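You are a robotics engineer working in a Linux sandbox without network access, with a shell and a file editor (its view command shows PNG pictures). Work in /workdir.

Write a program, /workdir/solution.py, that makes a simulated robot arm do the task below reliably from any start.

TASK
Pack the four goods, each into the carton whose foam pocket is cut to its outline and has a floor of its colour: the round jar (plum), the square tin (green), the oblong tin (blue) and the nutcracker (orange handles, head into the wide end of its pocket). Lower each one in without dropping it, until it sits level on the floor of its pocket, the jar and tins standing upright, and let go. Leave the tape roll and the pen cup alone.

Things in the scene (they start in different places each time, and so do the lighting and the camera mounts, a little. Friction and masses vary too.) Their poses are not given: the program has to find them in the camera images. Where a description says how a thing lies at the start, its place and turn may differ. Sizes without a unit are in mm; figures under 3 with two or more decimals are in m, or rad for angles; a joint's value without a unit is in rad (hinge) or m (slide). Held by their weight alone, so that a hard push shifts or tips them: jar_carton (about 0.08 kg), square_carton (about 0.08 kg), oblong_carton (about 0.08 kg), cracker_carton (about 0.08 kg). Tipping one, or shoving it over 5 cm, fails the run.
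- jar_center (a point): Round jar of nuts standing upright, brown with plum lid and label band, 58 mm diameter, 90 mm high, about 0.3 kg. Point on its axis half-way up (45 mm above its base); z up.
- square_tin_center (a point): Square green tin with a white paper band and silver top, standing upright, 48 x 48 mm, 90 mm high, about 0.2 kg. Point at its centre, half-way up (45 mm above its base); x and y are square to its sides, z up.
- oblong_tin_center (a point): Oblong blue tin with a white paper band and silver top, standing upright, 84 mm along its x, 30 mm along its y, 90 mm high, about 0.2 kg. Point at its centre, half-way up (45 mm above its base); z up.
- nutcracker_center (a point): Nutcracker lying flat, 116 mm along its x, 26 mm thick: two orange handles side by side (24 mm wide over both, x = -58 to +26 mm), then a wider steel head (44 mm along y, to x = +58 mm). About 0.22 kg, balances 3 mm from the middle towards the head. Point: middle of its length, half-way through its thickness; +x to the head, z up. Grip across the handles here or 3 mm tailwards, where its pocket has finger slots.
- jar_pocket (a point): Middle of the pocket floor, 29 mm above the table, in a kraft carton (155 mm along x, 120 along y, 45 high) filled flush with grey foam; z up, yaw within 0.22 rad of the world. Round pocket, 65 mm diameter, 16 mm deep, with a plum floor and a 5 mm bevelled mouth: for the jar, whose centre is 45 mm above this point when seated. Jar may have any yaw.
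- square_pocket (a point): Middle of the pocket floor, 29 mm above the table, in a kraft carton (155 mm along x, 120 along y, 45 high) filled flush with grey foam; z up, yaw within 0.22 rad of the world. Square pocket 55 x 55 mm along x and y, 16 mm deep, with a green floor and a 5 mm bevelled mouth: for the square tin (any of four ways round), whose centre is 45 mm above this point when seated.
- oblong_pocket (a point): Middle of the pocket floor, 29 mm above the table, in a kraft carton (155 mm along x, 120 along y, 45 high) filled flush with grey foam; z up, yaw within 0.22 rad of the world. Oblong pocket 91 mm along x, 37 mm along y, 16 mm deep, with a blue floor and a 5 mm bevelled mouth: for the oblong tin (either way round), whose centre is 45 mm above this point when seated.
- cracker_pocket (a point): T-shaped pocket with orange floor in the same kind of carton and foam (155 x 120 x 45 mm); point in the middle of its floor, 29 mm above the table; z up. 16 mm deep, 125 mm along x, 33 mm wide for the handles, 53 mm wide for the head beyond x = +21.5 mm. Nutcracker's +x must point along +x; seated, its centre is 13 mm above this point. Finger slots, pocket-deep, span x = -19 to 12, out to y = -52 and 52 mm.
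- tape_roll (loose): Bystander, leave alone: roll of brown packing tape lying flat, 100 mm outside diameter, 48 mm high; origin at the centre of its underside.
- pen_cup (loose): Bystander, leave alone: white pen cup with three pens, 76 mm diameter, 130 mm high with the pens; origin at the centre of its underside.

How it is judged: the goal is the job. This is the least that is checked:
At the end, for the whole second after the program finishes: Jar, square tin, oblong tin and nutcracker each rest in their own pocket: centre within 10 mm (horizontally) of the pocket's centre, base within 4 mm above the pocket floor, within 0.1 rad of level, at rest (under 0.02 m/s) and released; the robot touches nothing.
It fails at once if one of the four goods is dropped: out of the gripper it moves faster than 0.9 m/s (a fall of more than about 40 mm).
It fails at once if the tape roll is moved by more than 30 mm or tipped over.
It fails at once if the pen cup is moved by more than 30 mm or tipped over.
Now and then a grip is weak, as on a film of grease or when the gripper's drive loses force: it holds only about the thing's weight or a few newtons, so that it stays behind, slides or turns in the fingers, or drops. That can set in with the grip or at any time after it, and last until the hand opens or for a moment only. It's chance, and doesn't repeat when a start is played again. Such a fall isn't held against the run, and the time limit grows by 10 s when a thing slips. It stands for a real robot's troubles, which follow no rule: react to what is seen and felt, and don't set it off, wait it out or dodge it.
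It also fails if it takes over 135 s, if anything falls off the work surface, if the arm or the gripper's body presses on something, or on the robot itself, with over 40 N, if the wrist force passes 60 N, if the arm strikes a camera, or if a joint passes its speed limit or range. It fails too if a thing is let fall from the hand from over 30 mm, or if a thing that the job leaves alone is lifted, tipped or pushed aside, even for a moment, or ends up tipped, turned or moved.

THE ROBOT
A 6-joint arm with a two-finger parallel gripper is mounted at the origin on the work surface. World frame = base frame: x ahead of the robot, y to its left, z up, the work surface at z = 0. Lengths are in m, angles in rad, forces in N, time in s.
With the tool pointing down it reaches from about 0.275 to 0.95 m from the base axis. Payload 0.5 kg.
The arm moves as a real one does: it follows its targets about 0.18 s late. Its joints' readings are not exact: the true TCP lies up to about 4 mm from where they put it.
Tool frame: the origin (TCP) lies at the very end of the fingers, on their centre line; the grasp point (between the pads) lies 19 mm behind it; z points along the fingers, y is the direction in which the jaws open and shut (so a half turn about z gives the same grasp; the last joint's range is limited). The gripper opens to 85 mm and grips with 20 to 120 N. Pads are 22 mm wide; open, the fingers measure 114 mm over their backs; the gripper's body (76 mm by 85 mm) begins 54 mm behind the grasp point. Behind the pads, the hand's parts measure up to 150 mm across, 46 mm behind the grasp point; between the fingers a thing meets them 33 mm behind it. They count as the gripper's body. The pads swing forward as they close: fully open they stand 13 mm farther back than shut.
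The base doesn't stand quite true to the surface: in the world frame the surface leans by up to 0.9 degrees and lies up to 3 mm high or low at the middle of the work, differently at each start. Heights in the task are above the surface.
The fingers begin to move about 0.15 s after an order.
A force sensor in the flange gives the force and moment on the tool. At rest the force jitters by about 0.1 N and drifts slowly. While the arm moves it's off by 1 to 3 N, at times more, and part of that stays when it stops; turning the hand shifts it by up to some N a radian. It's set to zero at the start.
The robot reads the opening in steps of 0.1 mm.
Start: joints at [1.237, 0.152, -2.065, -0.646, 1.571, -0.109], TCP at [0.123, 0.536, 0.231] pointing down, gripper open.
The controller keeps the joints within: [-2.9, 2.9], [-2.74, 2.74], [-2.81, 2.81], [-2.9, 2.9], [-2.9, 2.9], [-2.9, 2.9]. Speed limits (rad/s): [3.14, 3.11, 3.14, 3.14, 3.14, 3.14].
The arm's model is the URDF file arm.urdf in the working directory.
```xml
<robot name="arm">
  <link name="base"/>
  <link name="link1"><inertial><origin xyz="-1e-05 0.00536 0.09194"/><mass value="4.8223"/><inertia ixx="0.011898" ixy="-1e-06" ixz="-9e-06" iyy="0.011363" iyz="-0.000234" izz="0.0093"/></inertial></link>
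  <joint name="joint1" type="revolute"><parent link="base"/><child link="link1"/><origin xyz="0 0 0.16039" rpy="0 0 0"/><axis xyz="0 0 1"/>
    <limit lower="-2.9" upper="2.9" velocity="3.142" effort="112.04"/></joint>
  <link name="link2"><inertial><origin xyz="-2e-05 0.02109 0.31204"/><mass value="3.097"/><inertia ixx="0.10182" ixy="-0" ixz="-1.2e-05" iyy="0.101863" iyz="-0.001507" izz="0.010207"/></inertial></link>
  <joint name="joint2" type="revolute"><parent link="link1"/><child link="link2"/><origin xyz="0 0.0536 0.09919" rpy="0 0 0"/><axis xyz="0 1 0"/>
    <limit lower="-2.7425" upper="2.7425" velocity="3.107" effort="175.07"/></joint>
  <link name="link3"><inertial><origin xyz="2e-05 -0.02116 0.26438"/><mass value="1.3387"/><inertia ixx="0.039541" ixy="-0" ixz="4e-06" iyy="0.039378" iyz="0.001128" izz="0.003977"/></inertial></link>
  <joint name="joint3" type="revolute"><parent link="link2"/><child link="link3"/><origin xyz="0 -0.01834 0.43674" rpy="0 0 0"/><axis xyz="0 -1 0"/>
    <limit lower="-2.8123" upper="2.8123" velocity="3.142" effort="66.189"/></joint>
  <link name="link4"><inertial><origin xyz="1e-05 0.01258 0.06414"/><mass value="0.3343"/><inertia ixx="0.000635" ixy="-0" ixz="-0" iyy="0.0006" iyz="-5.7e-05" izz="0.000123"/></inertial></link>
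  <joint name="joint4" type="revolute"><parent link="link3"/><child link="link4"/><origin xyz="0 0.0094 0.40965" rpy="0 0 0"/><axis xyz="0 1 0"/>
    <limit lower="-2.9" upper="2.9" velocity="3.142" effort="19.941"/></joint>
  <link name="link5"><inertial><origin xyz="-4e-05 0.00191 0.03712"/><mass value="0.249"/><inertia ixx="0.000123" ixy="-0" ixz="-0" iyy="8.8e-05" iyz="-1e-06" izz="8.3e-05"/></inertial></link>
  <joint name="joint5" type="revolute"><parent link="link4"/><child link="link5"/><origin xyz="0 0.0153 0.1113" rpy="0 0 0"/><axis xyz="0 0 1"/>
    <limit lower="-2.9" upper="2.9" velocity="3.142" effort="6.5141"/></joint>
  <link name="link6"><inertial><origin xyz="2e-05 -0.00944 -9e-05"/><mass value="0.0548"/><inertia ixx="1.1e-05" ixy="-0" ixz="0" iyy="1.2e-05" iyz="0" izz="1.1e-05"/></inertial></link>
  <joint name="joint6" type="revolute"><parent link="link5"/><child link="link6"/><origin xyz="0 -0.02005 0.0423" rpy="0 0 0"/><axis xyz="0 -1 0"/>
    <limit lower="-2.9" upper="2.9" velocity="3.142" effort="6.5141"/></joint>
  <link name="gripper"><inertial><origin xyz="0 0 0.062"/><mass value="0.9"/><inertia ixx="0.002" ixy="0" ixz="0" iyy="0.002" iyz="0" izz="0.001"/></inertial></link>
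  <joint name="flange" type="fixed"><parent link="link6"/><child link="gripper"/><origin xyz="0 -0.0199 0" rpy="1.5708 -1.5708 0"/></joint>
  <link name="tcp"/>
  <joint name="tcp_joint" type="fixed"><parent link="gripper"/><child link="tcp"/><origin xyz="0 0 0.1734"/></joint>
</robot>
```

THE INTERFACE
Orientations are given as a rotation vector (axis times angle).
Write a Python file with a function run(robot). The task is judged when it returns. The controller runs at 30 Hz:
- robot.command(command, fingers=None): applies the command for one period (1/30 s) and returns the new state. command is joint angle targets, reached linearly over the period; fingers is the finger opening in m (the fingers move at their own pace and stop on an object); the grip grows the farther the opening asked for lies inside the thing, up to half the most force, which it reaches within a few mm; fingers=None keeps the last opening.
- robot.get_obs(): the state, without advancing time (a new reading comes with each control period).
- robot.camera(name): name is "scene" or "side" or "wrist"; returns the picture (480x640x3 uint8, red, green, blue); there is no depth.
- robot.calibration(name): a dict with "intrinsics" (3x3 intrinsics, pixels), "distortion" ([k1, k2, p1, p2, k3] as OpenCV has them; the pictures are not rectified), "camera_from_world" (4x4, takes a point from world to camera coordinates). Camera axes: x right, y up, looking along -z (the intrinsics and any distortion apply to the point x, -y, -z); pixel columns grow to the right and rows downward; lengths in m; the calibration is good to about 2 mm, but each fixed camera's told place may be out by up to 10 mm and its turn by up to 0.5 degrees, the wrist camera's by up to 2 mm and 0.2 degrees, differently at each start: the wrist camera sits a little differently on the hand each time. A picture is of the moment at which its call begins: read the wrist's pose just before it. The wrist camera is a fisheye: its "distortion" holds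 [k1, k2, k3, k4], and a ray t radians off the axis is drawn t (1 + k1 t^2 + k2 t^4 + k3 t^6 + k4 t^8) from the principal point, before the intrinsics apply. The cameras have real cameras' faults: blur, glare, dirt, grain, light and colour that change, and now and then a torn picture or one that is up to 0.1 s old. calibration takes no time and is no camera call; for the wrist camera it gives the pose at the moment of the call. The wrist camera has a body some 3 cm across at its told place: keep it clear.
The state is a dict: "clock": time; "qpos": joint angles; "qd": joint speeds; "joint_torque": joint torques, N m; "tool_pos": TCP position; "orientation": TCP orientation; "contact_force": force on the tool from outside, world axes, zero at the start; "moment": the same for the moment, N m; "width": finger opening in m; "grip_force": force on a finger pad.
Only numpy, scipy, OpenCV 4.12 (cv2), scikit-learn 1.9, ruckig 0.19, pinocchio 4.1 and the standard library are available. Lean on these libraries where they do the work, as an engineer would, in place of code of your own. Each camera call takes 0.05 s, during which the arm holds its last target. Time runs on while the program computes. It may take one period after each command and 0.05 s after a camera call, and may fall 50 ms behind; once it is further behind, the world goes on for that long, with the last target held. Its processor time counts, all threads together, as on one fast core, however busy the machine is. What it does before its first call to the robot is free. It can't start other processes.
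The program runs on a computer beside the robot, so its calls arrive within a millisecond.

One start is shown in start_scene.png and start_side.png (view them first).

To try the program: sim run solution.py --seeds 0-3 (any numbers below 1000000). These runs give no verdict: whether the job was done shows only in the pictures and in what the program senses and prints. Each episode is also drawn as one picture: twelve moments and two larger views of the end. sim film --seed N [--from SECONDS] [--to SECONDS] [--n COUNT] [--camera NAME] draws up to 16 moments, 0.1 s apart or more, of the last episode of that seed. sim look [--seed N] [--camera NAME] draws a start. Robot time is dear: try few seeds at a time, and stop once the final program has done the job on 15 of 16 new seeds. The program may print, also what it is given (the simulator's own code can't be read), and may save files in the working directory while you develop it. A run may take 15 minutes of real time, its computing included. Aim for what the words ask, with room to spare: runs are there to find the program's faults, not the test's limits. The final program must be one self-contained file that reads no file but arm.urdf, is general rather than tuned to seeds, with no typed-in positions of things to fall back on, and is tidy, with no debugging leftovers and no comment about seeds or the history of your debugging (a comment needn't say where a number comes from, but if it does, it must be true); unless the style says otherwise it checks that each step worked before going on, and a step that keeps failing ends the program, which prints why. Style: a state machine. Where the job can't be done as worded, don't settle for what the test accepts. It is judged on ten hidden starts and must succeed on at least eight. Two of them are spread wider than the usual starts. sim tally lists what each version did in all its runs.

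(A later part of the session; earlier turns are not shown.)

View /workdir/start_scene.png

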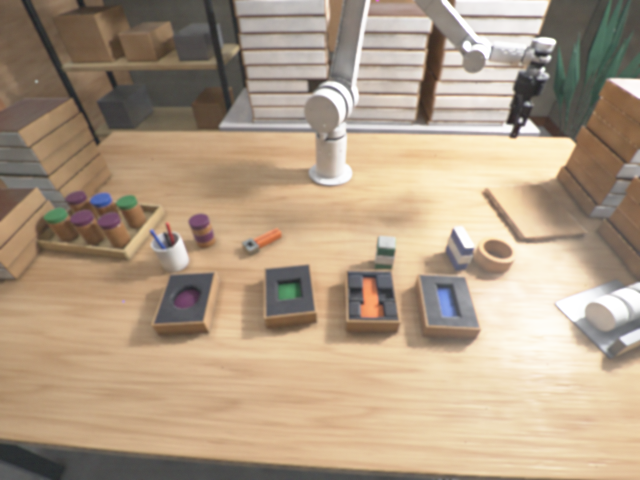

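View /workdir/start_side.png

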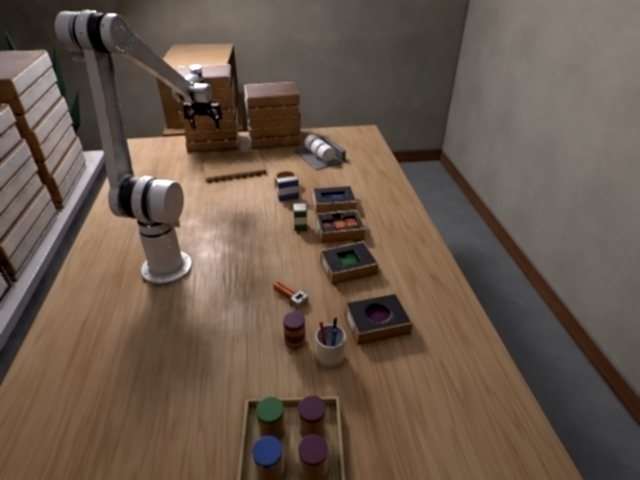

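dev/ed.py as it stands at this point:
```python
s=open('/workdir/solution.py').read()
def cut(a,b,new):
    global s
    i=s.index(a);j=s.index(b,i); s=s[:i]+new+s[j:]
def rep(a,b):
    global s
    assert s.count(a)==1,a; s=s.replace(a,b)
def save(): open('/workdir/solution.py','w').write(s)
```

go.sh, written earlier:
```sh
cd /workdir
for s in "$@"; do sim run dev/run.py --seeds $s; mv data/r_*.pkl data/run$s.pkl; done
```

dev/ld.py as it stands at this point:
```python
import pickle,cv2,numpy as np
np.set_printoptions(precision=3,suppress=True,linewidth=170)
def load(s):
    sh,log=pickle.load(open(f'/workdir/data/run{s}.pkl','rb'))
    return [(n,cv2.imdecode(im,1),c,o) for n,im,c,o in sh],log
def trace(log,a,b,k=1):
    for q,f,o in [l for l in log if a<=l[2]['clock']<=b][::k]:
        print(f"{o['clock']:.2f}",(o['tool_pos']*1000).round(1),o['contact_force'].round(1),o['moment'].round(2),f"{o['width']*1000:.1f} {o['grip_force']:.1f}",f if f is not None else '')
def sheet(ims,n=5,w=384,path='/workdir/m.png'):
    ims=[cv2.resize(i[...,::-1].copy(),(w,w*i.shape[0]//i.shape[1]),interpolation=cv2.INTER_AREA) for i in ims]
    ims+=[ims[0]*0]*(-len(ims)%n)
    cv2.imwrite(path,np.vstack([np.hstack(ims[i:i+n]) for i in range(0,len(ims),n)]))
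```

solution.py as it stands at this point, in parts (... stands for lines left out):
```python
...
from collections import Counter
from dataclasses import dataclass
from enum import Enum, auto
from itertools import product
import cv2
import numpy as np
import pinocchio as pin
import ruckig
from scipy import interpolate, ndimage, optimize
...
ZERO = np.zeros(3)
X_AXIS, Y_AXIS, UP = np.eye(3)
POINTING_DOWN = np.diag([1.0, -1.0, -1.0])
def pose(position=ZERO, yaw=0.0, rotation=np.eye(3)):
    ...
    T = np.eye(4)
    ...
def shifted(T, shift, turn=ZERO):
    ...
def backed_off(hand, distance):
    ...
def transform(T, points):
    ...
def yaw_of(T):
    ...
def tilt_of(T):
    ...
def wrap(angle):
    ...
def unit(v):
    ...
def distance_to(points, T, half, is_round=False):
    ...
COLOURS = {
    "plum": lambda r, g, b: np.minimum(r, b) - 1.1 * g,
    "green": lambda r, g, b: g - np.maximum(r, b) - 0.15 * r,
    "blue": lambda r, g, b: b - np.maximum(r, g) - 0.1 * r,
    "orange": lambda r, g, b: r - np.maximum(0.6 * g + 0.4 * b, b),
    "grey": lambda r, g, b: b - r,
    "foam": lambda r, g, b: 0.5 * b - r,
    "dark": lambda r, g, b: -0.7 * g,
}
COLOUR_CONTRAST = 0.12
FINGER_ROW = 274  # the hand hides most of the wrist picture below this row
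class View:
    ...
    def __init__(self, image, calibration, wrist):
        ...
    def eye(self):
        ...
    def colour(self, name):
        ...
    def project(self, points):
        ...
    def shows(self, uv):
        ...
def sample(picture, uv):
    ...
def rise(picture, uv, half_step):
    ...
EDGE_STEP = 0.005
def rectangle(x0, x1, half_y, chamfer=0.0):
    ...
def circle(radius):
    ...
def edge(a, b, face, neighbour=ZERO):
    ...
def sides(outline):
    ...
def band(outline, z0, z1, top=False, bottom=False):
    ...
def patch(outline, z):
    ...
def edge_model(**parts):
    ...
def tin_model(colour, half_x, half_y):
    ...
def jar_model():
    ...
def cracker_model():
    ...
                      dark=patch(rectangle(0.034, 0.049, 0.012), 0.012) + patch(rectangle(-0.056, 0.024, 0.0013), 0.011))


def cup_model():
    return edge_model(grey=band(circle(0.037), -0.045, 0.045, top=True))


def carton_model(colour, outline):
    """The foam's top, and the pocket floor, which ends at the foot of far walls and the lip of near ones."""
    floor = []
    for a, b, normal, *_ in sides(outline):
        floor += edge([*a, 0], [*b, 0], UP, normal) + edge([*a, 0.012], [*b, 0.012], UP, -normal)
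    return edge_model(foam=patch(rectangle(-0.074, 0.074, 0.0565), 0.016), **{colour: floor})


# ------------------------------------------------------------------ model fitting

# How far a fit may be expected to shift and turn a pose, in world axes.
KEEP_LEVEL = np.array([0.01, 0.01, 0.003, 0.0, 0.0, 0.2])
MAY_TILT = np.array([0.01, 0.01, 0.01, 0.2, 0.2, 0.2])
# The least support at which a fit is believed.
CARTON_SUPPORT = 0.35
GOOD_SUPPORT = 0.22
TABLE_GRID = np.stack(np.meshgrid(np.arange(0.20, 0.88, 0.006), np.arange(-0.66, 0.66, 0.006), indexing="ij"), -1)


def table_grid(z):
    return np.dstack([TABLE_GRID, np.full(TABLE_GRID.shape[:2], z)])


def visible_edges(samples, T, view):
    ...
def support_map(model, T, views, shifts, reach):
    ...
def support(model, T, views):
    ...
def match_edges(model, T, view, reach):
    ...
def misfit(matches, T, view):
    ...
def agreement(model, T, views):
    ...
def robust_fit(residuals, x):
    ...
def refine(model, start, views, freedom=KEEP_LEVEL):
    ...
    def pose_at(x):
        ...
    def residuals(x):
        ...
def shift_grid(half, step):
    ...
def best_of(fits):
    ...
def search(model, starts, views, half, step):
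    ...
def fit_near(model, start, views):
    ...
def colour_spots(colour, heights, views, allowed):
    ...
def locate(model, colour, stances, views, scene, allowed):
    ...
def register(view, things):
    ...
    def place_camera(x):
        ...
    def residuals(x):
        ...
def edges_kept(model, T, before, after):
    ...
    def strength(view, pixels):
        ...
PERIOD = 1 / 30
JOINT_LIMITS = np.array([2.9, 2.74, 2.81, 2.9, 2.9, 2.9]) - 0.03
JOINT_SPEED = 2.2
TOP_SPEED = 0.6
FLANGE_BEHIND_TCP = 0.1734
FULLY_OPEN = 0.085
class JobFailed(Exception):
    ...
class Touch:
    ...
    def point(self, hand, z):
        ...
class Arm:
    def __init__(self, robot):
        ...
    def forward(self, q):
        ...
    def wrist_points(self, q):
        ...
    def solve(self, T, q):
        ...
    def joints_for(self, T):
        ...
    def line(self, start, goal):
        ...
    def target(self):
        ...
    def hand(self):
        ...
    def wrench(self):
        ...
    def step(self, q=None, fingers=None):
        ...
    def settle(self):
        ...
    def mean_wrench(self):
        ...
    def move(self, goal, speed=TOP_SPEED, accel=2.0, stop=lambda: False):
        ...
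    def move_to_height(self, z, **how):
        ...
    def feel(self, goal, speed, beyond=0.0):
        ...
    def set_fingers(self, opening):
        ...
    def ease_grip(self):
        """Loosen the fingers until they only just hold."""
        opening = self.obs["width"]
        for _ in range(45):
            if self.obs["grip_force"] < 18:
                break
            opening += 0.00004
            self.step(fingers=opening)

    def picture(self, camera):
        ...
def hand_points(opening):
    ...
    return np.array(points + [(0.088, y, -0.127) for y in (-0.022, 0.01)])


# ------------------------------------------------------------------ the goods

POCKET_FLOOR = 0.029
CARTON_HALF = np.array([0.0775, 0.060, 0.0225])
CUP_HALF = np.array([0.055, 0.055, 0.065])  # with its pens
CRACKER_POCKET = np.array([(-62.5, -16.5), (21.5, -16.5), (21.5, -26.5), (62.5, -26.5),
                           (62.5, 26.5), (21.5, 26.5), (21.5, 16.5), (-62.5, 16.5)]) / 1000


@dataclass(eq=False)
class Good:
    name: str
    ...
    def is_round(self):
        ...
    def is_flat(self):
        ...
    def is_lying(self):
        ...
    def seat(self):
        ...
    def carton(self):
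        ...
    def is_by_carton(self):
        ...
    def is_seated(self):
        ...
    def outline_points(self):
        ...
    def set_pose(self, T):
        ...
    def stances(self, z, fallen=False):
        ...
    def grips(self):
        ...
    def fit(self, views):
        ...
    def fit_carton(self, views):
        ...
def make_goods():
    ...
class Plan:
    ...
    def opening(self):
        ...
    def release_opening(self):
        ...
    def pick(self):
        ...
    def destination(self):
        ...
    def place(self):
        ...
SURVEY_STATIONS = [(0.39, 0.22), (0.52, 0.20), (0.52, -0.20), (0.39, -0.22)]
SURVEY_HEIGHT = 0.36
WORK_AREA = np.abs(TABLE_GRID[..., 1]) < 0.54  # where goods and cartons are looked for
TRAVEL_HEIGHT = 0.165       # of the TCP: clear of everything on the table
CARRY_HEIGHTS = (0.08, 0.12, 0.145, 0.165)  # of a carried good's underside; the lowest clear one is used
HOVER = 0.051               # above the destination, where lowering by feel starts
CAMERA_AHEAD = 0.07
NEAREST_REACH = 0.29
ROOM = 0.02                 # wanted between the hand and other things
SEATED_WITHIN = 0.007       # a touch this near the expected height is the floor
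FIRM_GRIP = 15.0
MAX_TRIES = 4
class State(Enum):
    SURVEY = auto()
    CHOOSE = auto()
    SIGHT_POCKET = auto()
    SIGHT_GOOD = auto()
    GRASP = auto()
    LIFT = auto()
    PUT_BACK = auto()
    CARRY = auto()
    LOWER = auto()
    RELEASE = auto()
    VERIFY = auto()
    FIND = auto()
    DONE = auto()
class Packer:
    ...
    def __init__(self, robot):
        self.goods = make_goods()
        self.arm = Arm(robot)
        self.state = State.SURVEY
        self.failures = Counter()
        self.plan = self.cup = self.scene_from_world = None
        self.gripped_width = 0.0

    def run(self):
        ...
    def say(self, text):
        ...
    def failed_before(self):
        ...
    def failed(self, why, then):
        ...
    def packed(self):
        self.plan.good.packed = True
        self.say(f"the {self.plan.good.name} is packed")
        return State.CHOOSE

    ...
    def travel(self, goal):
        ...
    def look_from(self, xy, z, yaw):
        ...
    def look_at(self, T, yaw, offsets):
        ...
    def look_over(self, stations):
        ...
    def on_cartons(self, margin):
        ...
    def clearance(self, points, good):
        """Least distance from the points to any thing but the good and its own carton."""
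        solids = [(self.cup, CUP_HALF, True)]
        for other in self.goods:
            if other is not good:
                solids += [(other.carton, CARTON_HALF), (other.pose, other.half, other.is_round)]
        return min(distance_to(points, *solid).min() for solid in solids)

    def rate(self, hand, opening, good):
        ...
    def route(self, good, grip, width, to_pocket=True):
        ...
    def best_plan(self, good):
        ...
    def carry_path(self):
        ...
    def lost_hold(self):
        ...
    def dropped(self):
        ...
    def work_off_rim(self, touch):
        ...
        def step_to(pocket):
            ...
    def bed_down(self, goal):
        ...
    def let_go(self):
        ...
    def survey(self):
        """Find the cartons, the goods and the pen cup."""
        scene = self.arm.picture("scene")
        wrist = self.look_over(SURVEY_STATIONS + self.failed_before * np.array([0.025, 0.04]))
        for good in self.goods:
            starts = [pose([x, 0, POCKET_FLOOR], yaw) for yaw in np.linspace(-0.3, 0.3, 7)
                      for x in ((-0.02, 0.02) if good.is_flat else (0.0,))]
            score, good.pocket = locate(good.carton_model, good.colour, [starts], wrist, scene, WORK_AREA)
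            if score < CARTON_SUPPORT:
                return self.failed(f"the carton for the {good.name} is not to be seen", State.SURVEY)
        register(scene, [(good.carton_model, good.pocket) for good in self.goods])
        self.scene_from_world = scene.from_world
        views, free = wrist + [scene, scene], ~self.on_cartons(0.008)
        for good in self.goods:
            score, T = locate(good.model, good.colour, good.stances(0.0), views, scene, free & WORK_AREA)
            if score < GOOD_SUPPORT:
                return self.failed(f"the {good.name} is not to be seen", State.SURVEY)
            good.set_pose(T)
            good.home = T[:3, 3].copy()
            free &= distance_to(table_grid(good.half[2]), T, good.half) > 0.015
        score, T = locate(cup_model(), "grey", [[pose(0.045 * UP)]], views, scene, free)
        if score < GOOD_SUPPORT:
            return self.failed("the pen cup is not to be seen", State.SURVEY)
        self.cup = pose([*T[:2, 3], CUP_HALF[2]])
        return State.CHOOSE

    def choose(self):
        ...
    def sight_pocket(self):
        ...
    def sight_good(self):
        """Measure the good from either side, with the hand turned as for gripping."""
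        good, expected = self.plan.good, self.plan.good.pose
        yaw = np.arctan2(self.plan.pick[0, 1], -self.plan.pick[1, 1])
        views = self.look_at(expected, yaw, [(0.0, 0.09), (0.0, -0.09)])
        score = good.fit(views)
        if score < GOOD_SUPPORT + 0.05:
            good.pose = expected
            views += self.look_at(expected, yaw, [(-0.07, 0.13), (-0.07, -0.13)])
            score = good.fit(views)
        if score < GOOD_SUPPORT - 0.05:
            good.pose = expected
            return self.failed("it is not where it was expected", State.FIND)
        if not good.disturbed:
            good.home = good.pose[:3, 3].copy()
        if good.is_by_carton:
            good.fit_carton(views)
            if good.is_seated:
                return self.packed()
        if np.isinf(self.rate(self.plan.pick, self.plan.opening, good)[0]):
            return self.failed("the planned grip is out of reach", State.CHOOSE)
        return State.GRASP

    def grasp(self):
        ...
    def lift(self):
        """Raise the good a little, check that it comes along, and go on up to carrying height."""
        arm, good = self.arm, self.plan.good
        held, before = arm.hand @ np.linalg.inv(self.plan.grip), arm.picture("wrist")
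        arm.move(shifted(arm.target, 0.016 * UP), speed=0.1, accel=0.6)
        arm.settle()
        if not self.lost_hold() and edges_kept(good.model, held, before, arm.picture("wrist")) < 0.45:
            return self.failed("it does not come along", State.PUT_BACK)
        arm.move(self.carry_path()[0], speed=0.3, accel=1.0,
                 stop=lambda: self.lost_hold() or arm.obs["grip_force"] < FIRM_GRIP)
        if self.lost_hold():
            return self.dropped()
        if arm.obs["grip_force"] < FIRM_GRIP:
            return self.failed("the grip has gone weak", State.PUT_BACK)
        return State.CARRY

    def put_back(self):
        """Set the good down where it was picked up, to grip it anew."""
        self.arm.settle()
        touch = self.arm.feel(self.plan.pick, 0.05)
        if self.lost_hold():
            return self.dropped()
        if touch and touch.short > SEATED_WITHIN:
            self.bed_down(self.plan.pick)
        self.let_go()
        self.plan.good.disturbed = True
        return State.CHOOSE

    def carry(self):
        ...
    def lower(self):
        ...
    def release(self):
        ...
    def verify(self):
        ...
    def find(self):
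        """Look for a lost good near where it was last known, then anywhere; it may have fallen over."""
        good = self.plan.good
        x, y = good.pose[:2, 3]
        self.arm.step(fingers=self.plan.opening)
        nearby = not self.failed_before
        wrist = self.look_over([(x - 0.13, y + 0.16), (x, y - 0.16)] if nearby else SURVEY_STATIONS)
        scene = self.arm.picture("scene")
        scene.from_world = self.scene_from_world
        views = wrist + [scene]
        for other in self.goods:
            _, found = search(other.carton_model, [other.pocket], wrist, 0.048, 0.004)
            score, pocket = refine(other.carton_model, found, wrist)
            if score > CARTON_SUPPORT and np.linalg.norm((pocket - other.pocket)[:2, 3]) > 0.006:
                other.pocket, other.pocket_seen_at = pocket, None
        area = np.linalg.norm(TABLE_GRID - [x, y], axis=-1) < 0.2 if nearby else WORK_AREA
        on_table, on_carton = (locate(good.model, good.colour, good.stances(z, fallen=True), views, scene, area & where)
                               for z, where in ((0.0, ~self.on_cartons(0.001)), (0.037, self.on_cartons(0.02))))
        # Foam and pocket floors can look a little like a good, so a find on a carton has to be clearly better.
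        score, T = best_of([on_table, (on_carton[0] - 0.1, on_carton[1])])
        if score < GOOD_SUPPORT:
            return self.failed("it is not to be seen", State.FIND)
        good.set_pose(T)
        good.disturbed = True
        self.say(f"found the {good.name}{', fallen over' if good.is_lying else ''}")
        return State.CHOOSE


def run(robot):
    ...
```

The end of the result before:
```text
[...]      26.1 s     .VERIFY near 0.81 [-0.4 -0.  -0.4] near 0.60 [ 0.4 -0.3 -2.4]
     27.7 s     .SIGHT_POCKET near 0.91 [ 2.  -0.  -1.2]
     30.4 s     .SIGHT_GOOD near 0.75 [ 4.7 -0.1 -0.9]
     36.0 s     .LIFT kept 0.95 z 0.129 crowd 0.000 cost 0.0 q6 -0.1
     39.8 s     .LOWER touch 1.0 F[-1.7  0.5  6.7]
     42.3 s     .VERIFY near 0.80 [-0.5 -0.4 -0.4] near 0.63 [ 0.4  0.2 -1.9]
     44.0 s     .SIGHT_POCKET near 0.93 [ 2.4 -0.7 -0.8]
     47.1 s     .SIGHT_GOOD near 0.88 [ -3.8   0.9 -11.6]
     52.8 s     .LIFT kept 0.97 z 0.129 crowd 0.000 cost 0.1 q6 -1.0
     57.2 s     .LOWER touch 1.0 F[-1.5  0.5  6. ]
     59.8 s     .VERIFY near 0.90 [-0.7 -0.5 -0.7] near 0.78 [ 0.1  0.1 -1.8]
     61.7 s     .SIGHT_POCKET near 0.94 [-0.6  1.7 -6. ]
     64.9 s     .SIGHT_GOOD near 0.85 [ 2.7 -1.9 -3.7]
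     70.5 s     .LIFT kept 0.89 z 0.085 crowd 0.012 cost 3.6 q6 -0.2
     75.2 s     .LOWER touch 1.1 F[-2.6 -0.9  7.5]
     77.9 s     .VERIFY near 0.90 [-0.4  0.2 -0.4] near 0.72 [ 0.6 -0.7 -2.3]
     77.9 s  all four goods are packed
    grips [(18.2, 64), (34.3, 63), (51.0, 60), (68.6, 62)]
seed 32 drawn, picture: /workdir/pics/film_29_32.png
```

```bash
cd /workdir; cat > dev/ends.py <<'E'
import sys,glob,cv2,numpy as np
ims=[]
for s in sys.argv[1:]:
    f=max(glob.glob(f'/workdir/pics/film_*_{s}.png'),key=lambda f:int(f.split('_')[1])); a=cv2.imread(f)
    w=cv2.resize(a[675:975,:600],(480,240),interpolation=cv2.INTER_AREA); d=cv2.resize(a[830:1070,800:1060],None,fx=1.85,fy=1.85,interpolation=cv2.INTER_CUBIC)[:440,:480]
    im=np.vstack([w,d]); cv2.putText(im,s,(5,50),0,1,(0,0,255),2); ims.append(im)
n=4 if len(ims)>6 else 3
ims+=[ims[0]*0]*(-len(ims)%n)
cv2.imwrite('/workdir/m.png',np.vstack([np.hstack(ims[i:i+n]) for i in range(0,len(ims),n)]))
E
python dev/ends.py 17 18 23 30 31 32; sim tally | tail -4
```

View /workdir/m.png

```text
version 13, dev/run.py: 1 runs, on seeds 4; peak wrist force 2 N, highest fall 0 mm, largest shift of a thing to be left alone 0 mm
version 14, dev/run.py: 1 runs, on seeds 4; peak wrist force 13 N, highest fall 0 mm, largest shift of a thing to be left alone 0 mm
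version 15, dev/run.py: 6 runs, on seeds 17-18,23,30-32; peak wrist force 27 N, highest fall 0 mm, largest shift of a thing to be left alone 0 mm
The program as it stands hasn't run.
```

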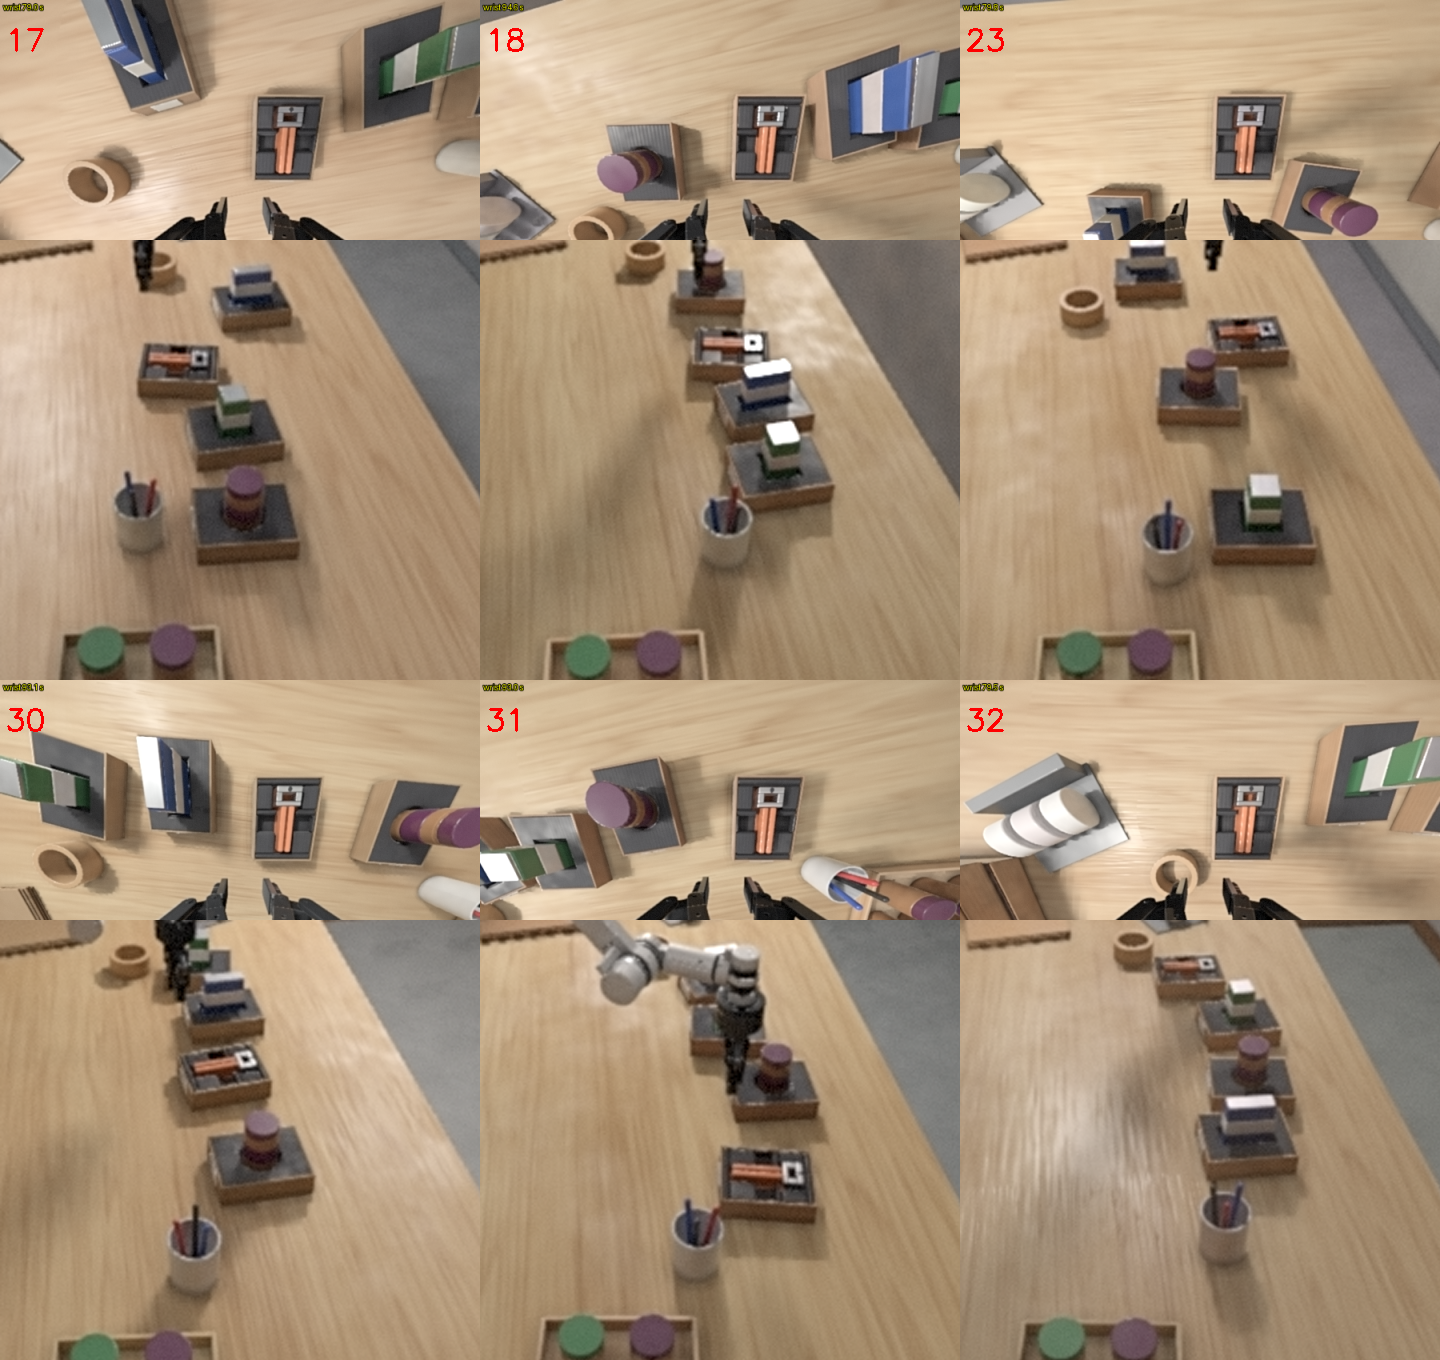

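```bash
cd /workdir; cat > dev/t8.py <<'E'
import sys; sys.path.insert(0,'/workdir')
from ld import *
from solution import *
import solution as S
tape=edge_model(orange=band(circle(.05),-.024,.024,top=True),dark=band(circle(.05),-.024,.024,top=True))
tape2=edge_model(orange=band(circle(.05),-.024,.024,top=True),dark=band(circle(.05),-.024,.024)+patch(circle(.038),.024))
ims=[]
for s in (17,18,23,30,31,32,24,9,5,4):
    sh,_=load(s); V=[View(x[1],x[2],x[0]=='wrist') for x in sh[:5]]
    class A:
        def picture(s,n): return V[0]
    P=Packer.__new__(Packer); P.goods=make_goods(); P.arm=A(); P.plan=None; P.failures=Counter(); P.state=State.SURVEY; P.look_over=lambda st:V[1:]
    P.survey()
    free=~P.on_cartons(.008)
    for g in P.goods: free&=distance_to(table_grid(g.half[2]),g.pose,g.half)>.015
    views=V[1:]+[V[0]]*2
    im=sh[0][1].copy(); out=[]
    for m,col,z,c in ((cup_model(),'grey',.045,(255,0,0)),(tape,'orange',.024,(0,255,0)),(tape2,'orange',.024,(0,0,255))):
        sc,T=locate(m,col,[[pose(z*UP)]],views,V[0],free if col=='grey' else free&WORK_AREA); out.append((round(sc,2),T[:3,3]))
        for _,sm in m[:1]:
            for p in visible_edges(sm,T,V[0])[1]: im[int(round(p[1])),int(round(p[0]))]=c
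    print(s,*out); ims.append(im[170:350])
sheet(ims,2,960)
E
python dev/t8.py
```

View /workdir/m.png

```text
17 (np.float64(0.77), array([ 0.375, -0.363,  0.038])) (np.float64(0.47), array([0.497, 0.411, 0.027])) (np.float64(0.48), array([0.494, 0.418, 0.034]))
18 (np.float64(0.83), array([ 0.527, -0.41 ,  0.049])) (np.float64(0.29), array([0.527, 0.448, 0.032])) (np.float64(0.43), array([0.53 , 0.458, 0.034]))
23 (np.float64(0.85), array([ 0.445, -0.423,  0.054])) (np.float64(0.49), array([0.367, 0.257, 0.027])) (np.float64(0.52), array([0.364, 0.269, 0.029]))
30 (np.float64(0.86), array([ 0.451, -0.441,  0.047])) (np.float64(0.4), array([0.423, 0.425, 0.023])) (np.float64(0.42), array([0.431, 0.434, 0.025]))
31 (np.float64(0.85), array([ 0.48 , -0.447,  0.048])) (np.float64(0.43), array([0.514, 0.41 , 0.028])) (np.float64(0.49), array([0.511, 0.422, 0.03 ]))
32 (np.float64(0.83), array([ 0.549, -0.416,  0.045])) (np.float64(0.47), array([0.501, 0.455, 0.033])) (np.float64(0.6), array([0.499, 0.474, 0.033]))
24 (np.float64(0.88), array([ 0.486, -0.446,  0.039])) (np.float64(0.56), array([0.451, 0.437, 0.033])) (np.float64(0.55), array([0.448, 0.448, 0.035]))
9 (np.float64(0.86), array([ 0.503, -0.437,  0.049])) (np.float64(0.34), array([0.434, 0.486, 0.024])) (np.float64(0.43), array([0.439, 0.497, 0.026]))
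5 (np.float64(0.86), array([ 0.628, -0.544,  0.037])) (np.float64(0.42), array([0.467, 0.448, 0.034])) (np.float64(0.6), array([0.468, 0.46 , 0.032]))
4 (np.float64(0.86), array([ 0.43 , -0.455,  0.048])) (np.float64(0.45), array([0.55 , 0.414, 0.024])) (np.float64(0.49), array([0.55 , 0.426, 0.027]))
```

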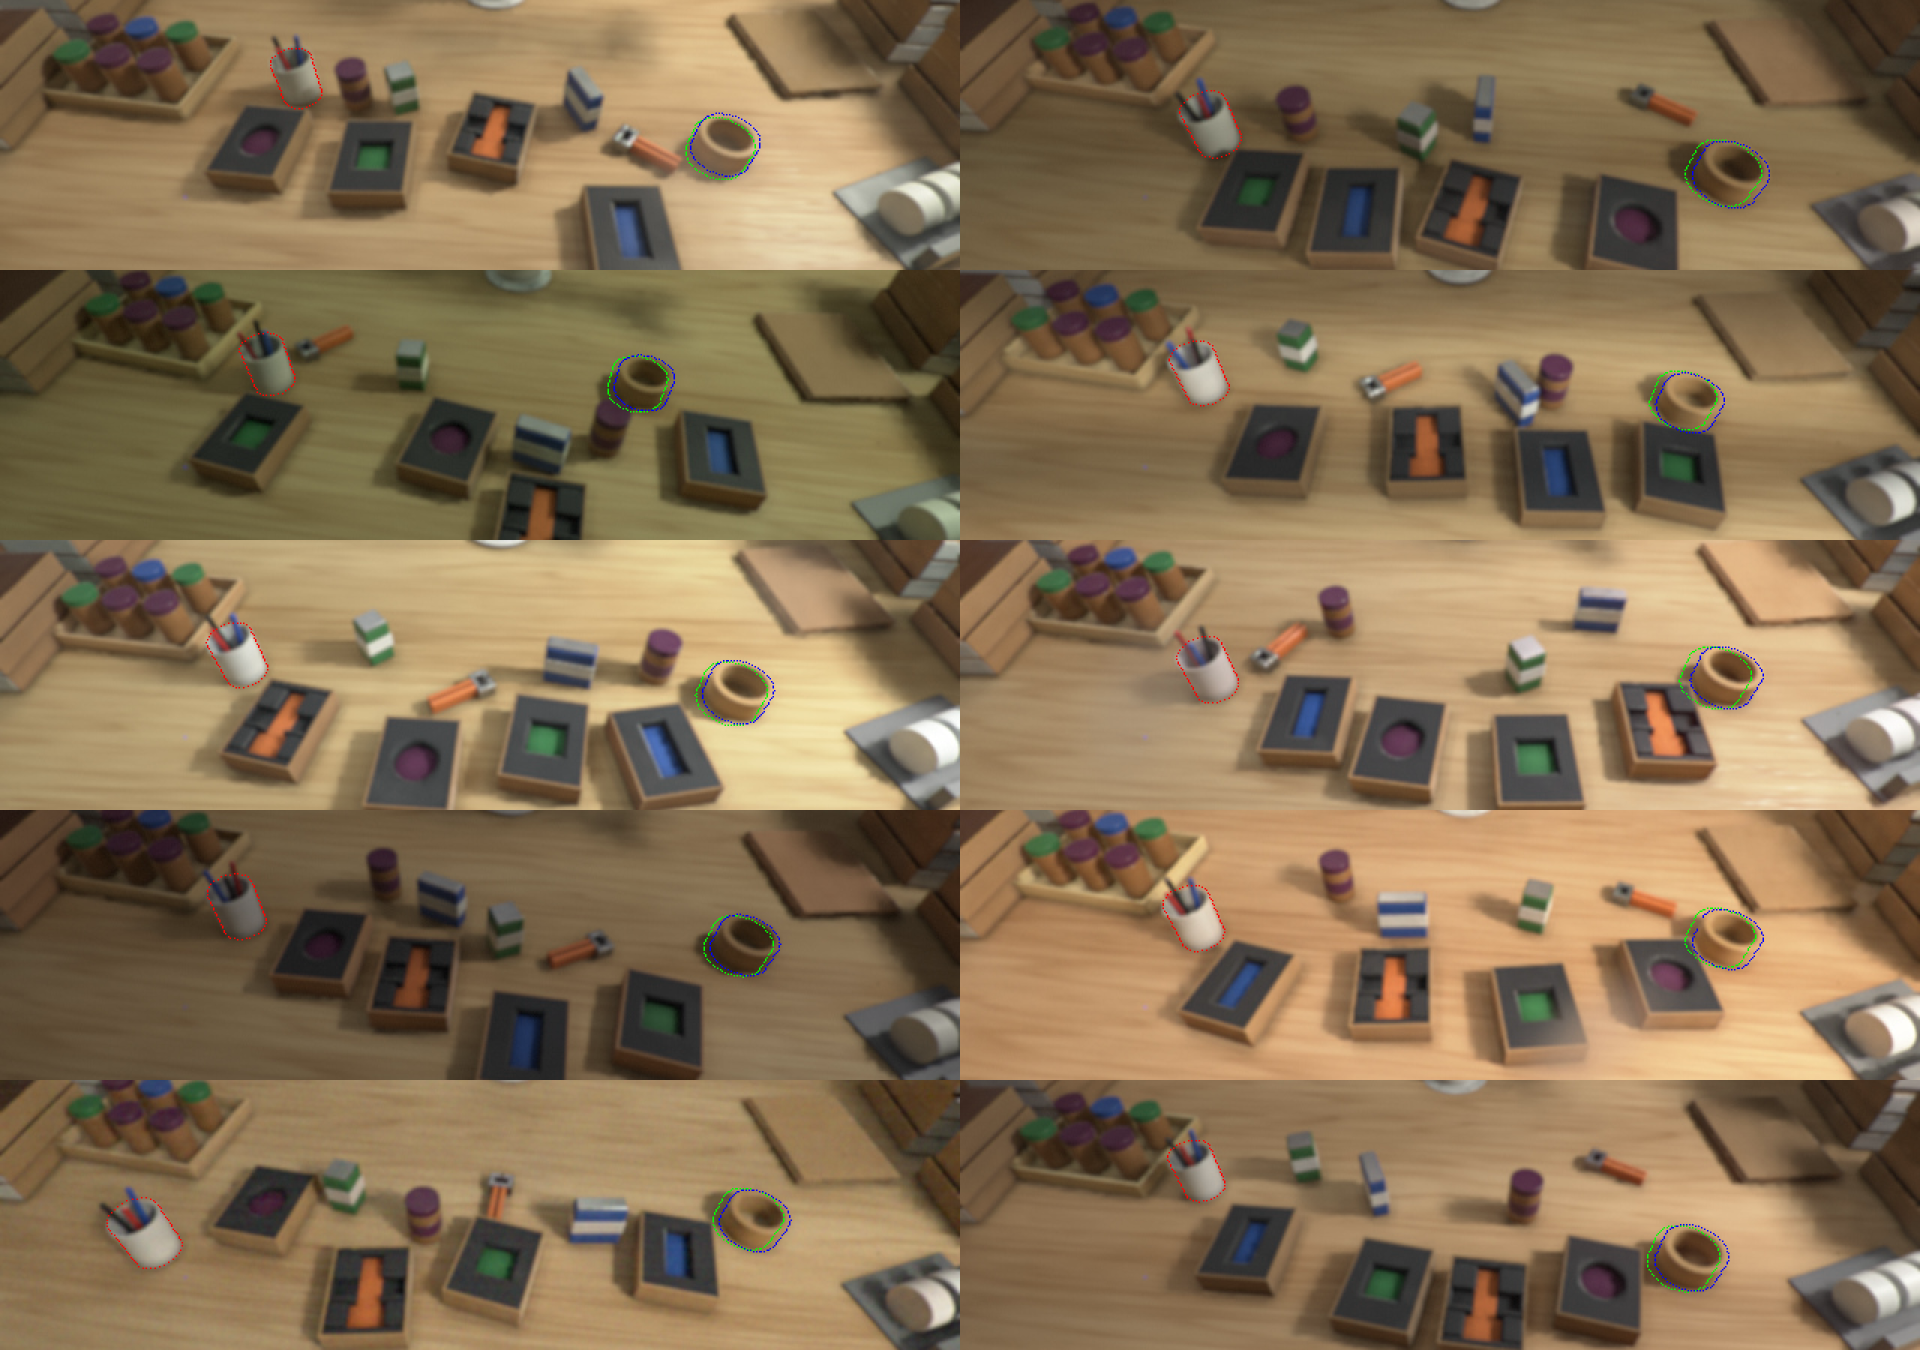

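```bash
cd /workdir/dev; python - <<'E'
from ed import *
rep("def carton_model(",'''def tape_model():
    """Browner and darker than the table, with a dark hole."""
    return edge_model(orange=band(circle(0.05), -0.024, 0.024, top=True),
                      dark=band(circle(0.05), -0.024, 0.024) + patch(circle(0.038), 0.024))


def carton_model(''')
rep("CUP_HALF = np.array([0.055, 0.055, 0.065])  # with its pens\n",'''# Things to leave alone: name, model, height of its centre, half sizes of the cylinder to keep out of.
BYSTANDERS = [("pen cup", cup_model(), 0.045, np.array([0.055, 0.055, 0.065])),
              ("tape roll", tape_model(), 0.024, np.array([0.055, 0.055, 0.024]))]
''')
cut('        score, T = locate(cup_model()','        return State.CHOOSE','''        self.keep_out = []
        for name, model, z, half in BYSTANDERS:
            starts = [pose(shift + z * UP) for shift in shift_grid(0.028, 0.056)]
            score, T = locate(model, model[0][0], [starts], views, scene, free)
            if score > GOOD_SUPPORT:
                self.keep_out.append((pose([*T[:2, 3], half[2]]), half, True))
            elif 2 * half[2] > CARRY_HEIGHTS[0]:
                return self.failed(f"the {name} is not to be seen", State.SURVEY)
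            else:
                self.say(f"the {name} is not to be seen; goods are carried above its height in any case")
''')
rep('"""Find the cartons, the goods and the pen cup."""','"""Find the cartons, the goods and the bystanders."""')
rep("solids = [(self.cup, CUP_HALF, True)]","solids = list(self.keep_out)")
rep("self.plan = self.cup = self.scene_from_world = None","self.plan = self.scene_from_world = None\n        self.keep_out = []")
rep("        if touch and touch.short > SEATED_WITHIN:\n","        if touch and touch.short > SEATED_WITHIN and self.plan.good.is_flat:\n")
rep('''if self.obs["grip_force"] < 18:''','''if self.obs["grip_force"] < 15:''')
rep("        if score < GOOD_SUPPORT + 0.05:","        if score < CLEAR_SUPPORT:")
rep("        if score < GOOD_SUPPORT - 0.05:","        # A faint fit is believed only once a search of the whole table has led here too.\n        if score < (GOOD_SUPPORT if self.failed_before else CLEAR_SUPPORT):")
rep("GOOD_SUPPORT = 0.22\n","GOOD_SUPPORT = 0.2\nCLEAR_SUPPORT = 0.35\n")
rep("nearby = not self.failed_before","nearby = not self.failed_before and not self.failures[State.SIGHT_GOOD, good]")
rep('''        if self.lost_hold():
            return self.dropped()
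        if touch is None:''','''        if self.lost_hold():
            return self.failed("it has slipped out of the fingers", State.RELEASE)
        if touch is None:''')
save()
E
cat > odd.py <<'E'

_lift=Packer.lift; _lower=Packer.lower; _once=set()
def lift(self):
    g=self.plan.good
    if g.name=='jar' and g not in _once:
        _once.add(g); self.arm.set_fingers(.075); self.arm.move(shifted(self.arm.target,.06*UP),speed=.2); self.arm.set_fingers(0.)
    return _lift(self)
def lower(self):
    g=self.plan.good
    if g.is_flat and g not in _once:
        _once.add(g); g.pocket=shifted(g.pocket,.009*g.pocket[:3,0])
    if g.name=='oblong tin' and g not in _once:
        _once.add(g); self.arm.move(shifted(self.plan.place,.003*UP),speed=.05); self.arm.settle(); self.arm.set_fingers(.05); self.arm.move(shifted(self.plan.place,.051*UP),speed=.2); self.arm.set_fingers(0.)
    return _lower(self)
Packer.lift=lift; Packer.lower=lower
E
cd ..; cat solution.py dev/odd.py dev/rec.py > dev/run.py; bash dev/go.sh 0; python dev/ends.py 0
```

View /workdir/m.png

```text
seed 0: ran (109.87 s, 6.08 s of it while the program computed)
  peaks (forces smoothed over 0.04 s; joint_speed as a share of its limit): {'wrist_N': 25.1, 'joint_speed': 0.66}
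  printed:
      5.8 s     .SURVEY green 0.52 [609 372  31] plum 0.64 [557 204  30] blue 0.90 [ 604 -354   27] orange 0.82 [ 687 -146   30] green 0.42 [418 323  55] plum 0.82 [ 410 -160   47] blue 0.77 [ 459 -322   45] orange 0.47 [437  97  19] grey 0.70 [ 531 -466   42] orange 0.38 [465 483  28]
     12.5 s     .SIGHT_POCKET near 0.81 [ 0.2 -1.8  0.8]
     15.6 s     .SIGHT_GOOD near 0.36 [-2.2 -4.7 -5.8]
     21.2 s     .LIFT kept 1.00 z 0.129 crowd 0.000 cost 0.1 q6 -0.7
     23.0 s     .CARRY z 0.129 crowd 0.000 cost 0.1 q6 -0.7
     24.6 s  the square tin stops 7 mm short
     31.9 s  easing the square tin down
     33.5 s     .LOWER touch 7.4 F[-1.4 -0.5  6.7] touch 7.5 F[-2.  -1.4  7.6] touch 7.4 F[-2.2 -1.3  8.1] touch 7.4 F[-1.7 -0.8  7.6] touch 7.4 F[-2.2 -0.5  9.4]
     37.2 s  the square tin is packed
     37.2 s     .VERIFY near 0.67 [ 5.8 -1.3  0.8] near 0.57 [-2.6  2.5 -5.7]
     38.5 s     .SIGHT_POCKET near 0.84 [ 0.9 -0.7  1.6]
     41.0 s     .SIGHT_GOOD near 0.66 [ 2.6 -0.3 -0.3]
     47.8 s  LIFT jar: it has slipped out of the fingers
     47.8 s     .LIFT z 0.129 crowd 0.000 cost 0.0 q6 0.0
     51.2 s  found the jar
     51.2 s     .FIND plum 0.73 [ 411 -160   47] plum 0.19 [ 538 -308   55] LYING
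     55.2 s     .SIGHT_GOOD near 0.65 [ 2.2 -0.6 -0. ]
     61.0 s     .LIFT kept 1.00 z 0.129 crowd 0.000 cost 0.0 q6 0.0
     62.9 s     .CARRY z 0.129 crowd 0.000 cost 0.0 q6 0.0
     64.8 s     .LOWER touch 3.0 F[-1.4 -0.5  8.8]
     67.3 s  the jar is packed
     67.3 s     .VERIFY near 0.77 [-0.5 -1.  -0.1] near 0.65 [ 0.1 -0.1  1. ]
     69.6 s     .SIGHT_POCKET near 0.89 [ 2.9 -0.5 -1. ]
     72.9 s     .SIGHT_GOOD near 0.47 [ 5.7  2.2 -2.5]
     78.6 s     .LIFT kept 0.90 z 0.129 crowd 0.000 cost 2.8 q6 1.2
     80.8 s     .CARRY z 0.129 crowd 0.000 cost 2.8 q6 1.2
     84.4 s  LOWER oblong tin: it has slipped out of the fingers
     84.4 s     .LOWER touch 42.7 F[-2.5  1.8 20.8]
     88.0 s  the oblong tin is packed
     88.0 s     .VERIFY near 0.86 [ 0.1 -0.1  1.7] near 0.73 [ 0.2 -0.3 -0.1]
     89.8 s     .SIGHT_POCKET near 0.76 [ 2.1 -0.5 -3.3]
     92.8 s     .SIGHT_GOOD near 0.57 [ 1.1 -0.6 -2.7]
     98.5 s     .LIFT kept 0.89 z 0.085 crowd 0.000 cost 0.1 q6 1.2
    100.7 s     .CARRY z 0.085 crowd 0.000 cost 0.1 q6 1.2
    101.8 s  the nutcracker stops 19 mm short
    101.8 s  easing the nutcracker down
    104.2 s     .LOWER touch 19.3 F[-0.4 -0.1  6.2]
    108.2 s  the nutcracker is packed
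    108.2 s     .VERIFY near 0.78 [-2.6  0.6  0.7] near 0.43 [ 3.8 -0.5  4.2]
    108.2 s  all four goods are packed
    grips [(19.5, 4), (59.2, 63), (76.8, 59), (84.2, 3), (96.6, 7)]
seed 0 drawn, picture: /workdir/pics/film_30_0.png
1 run
```

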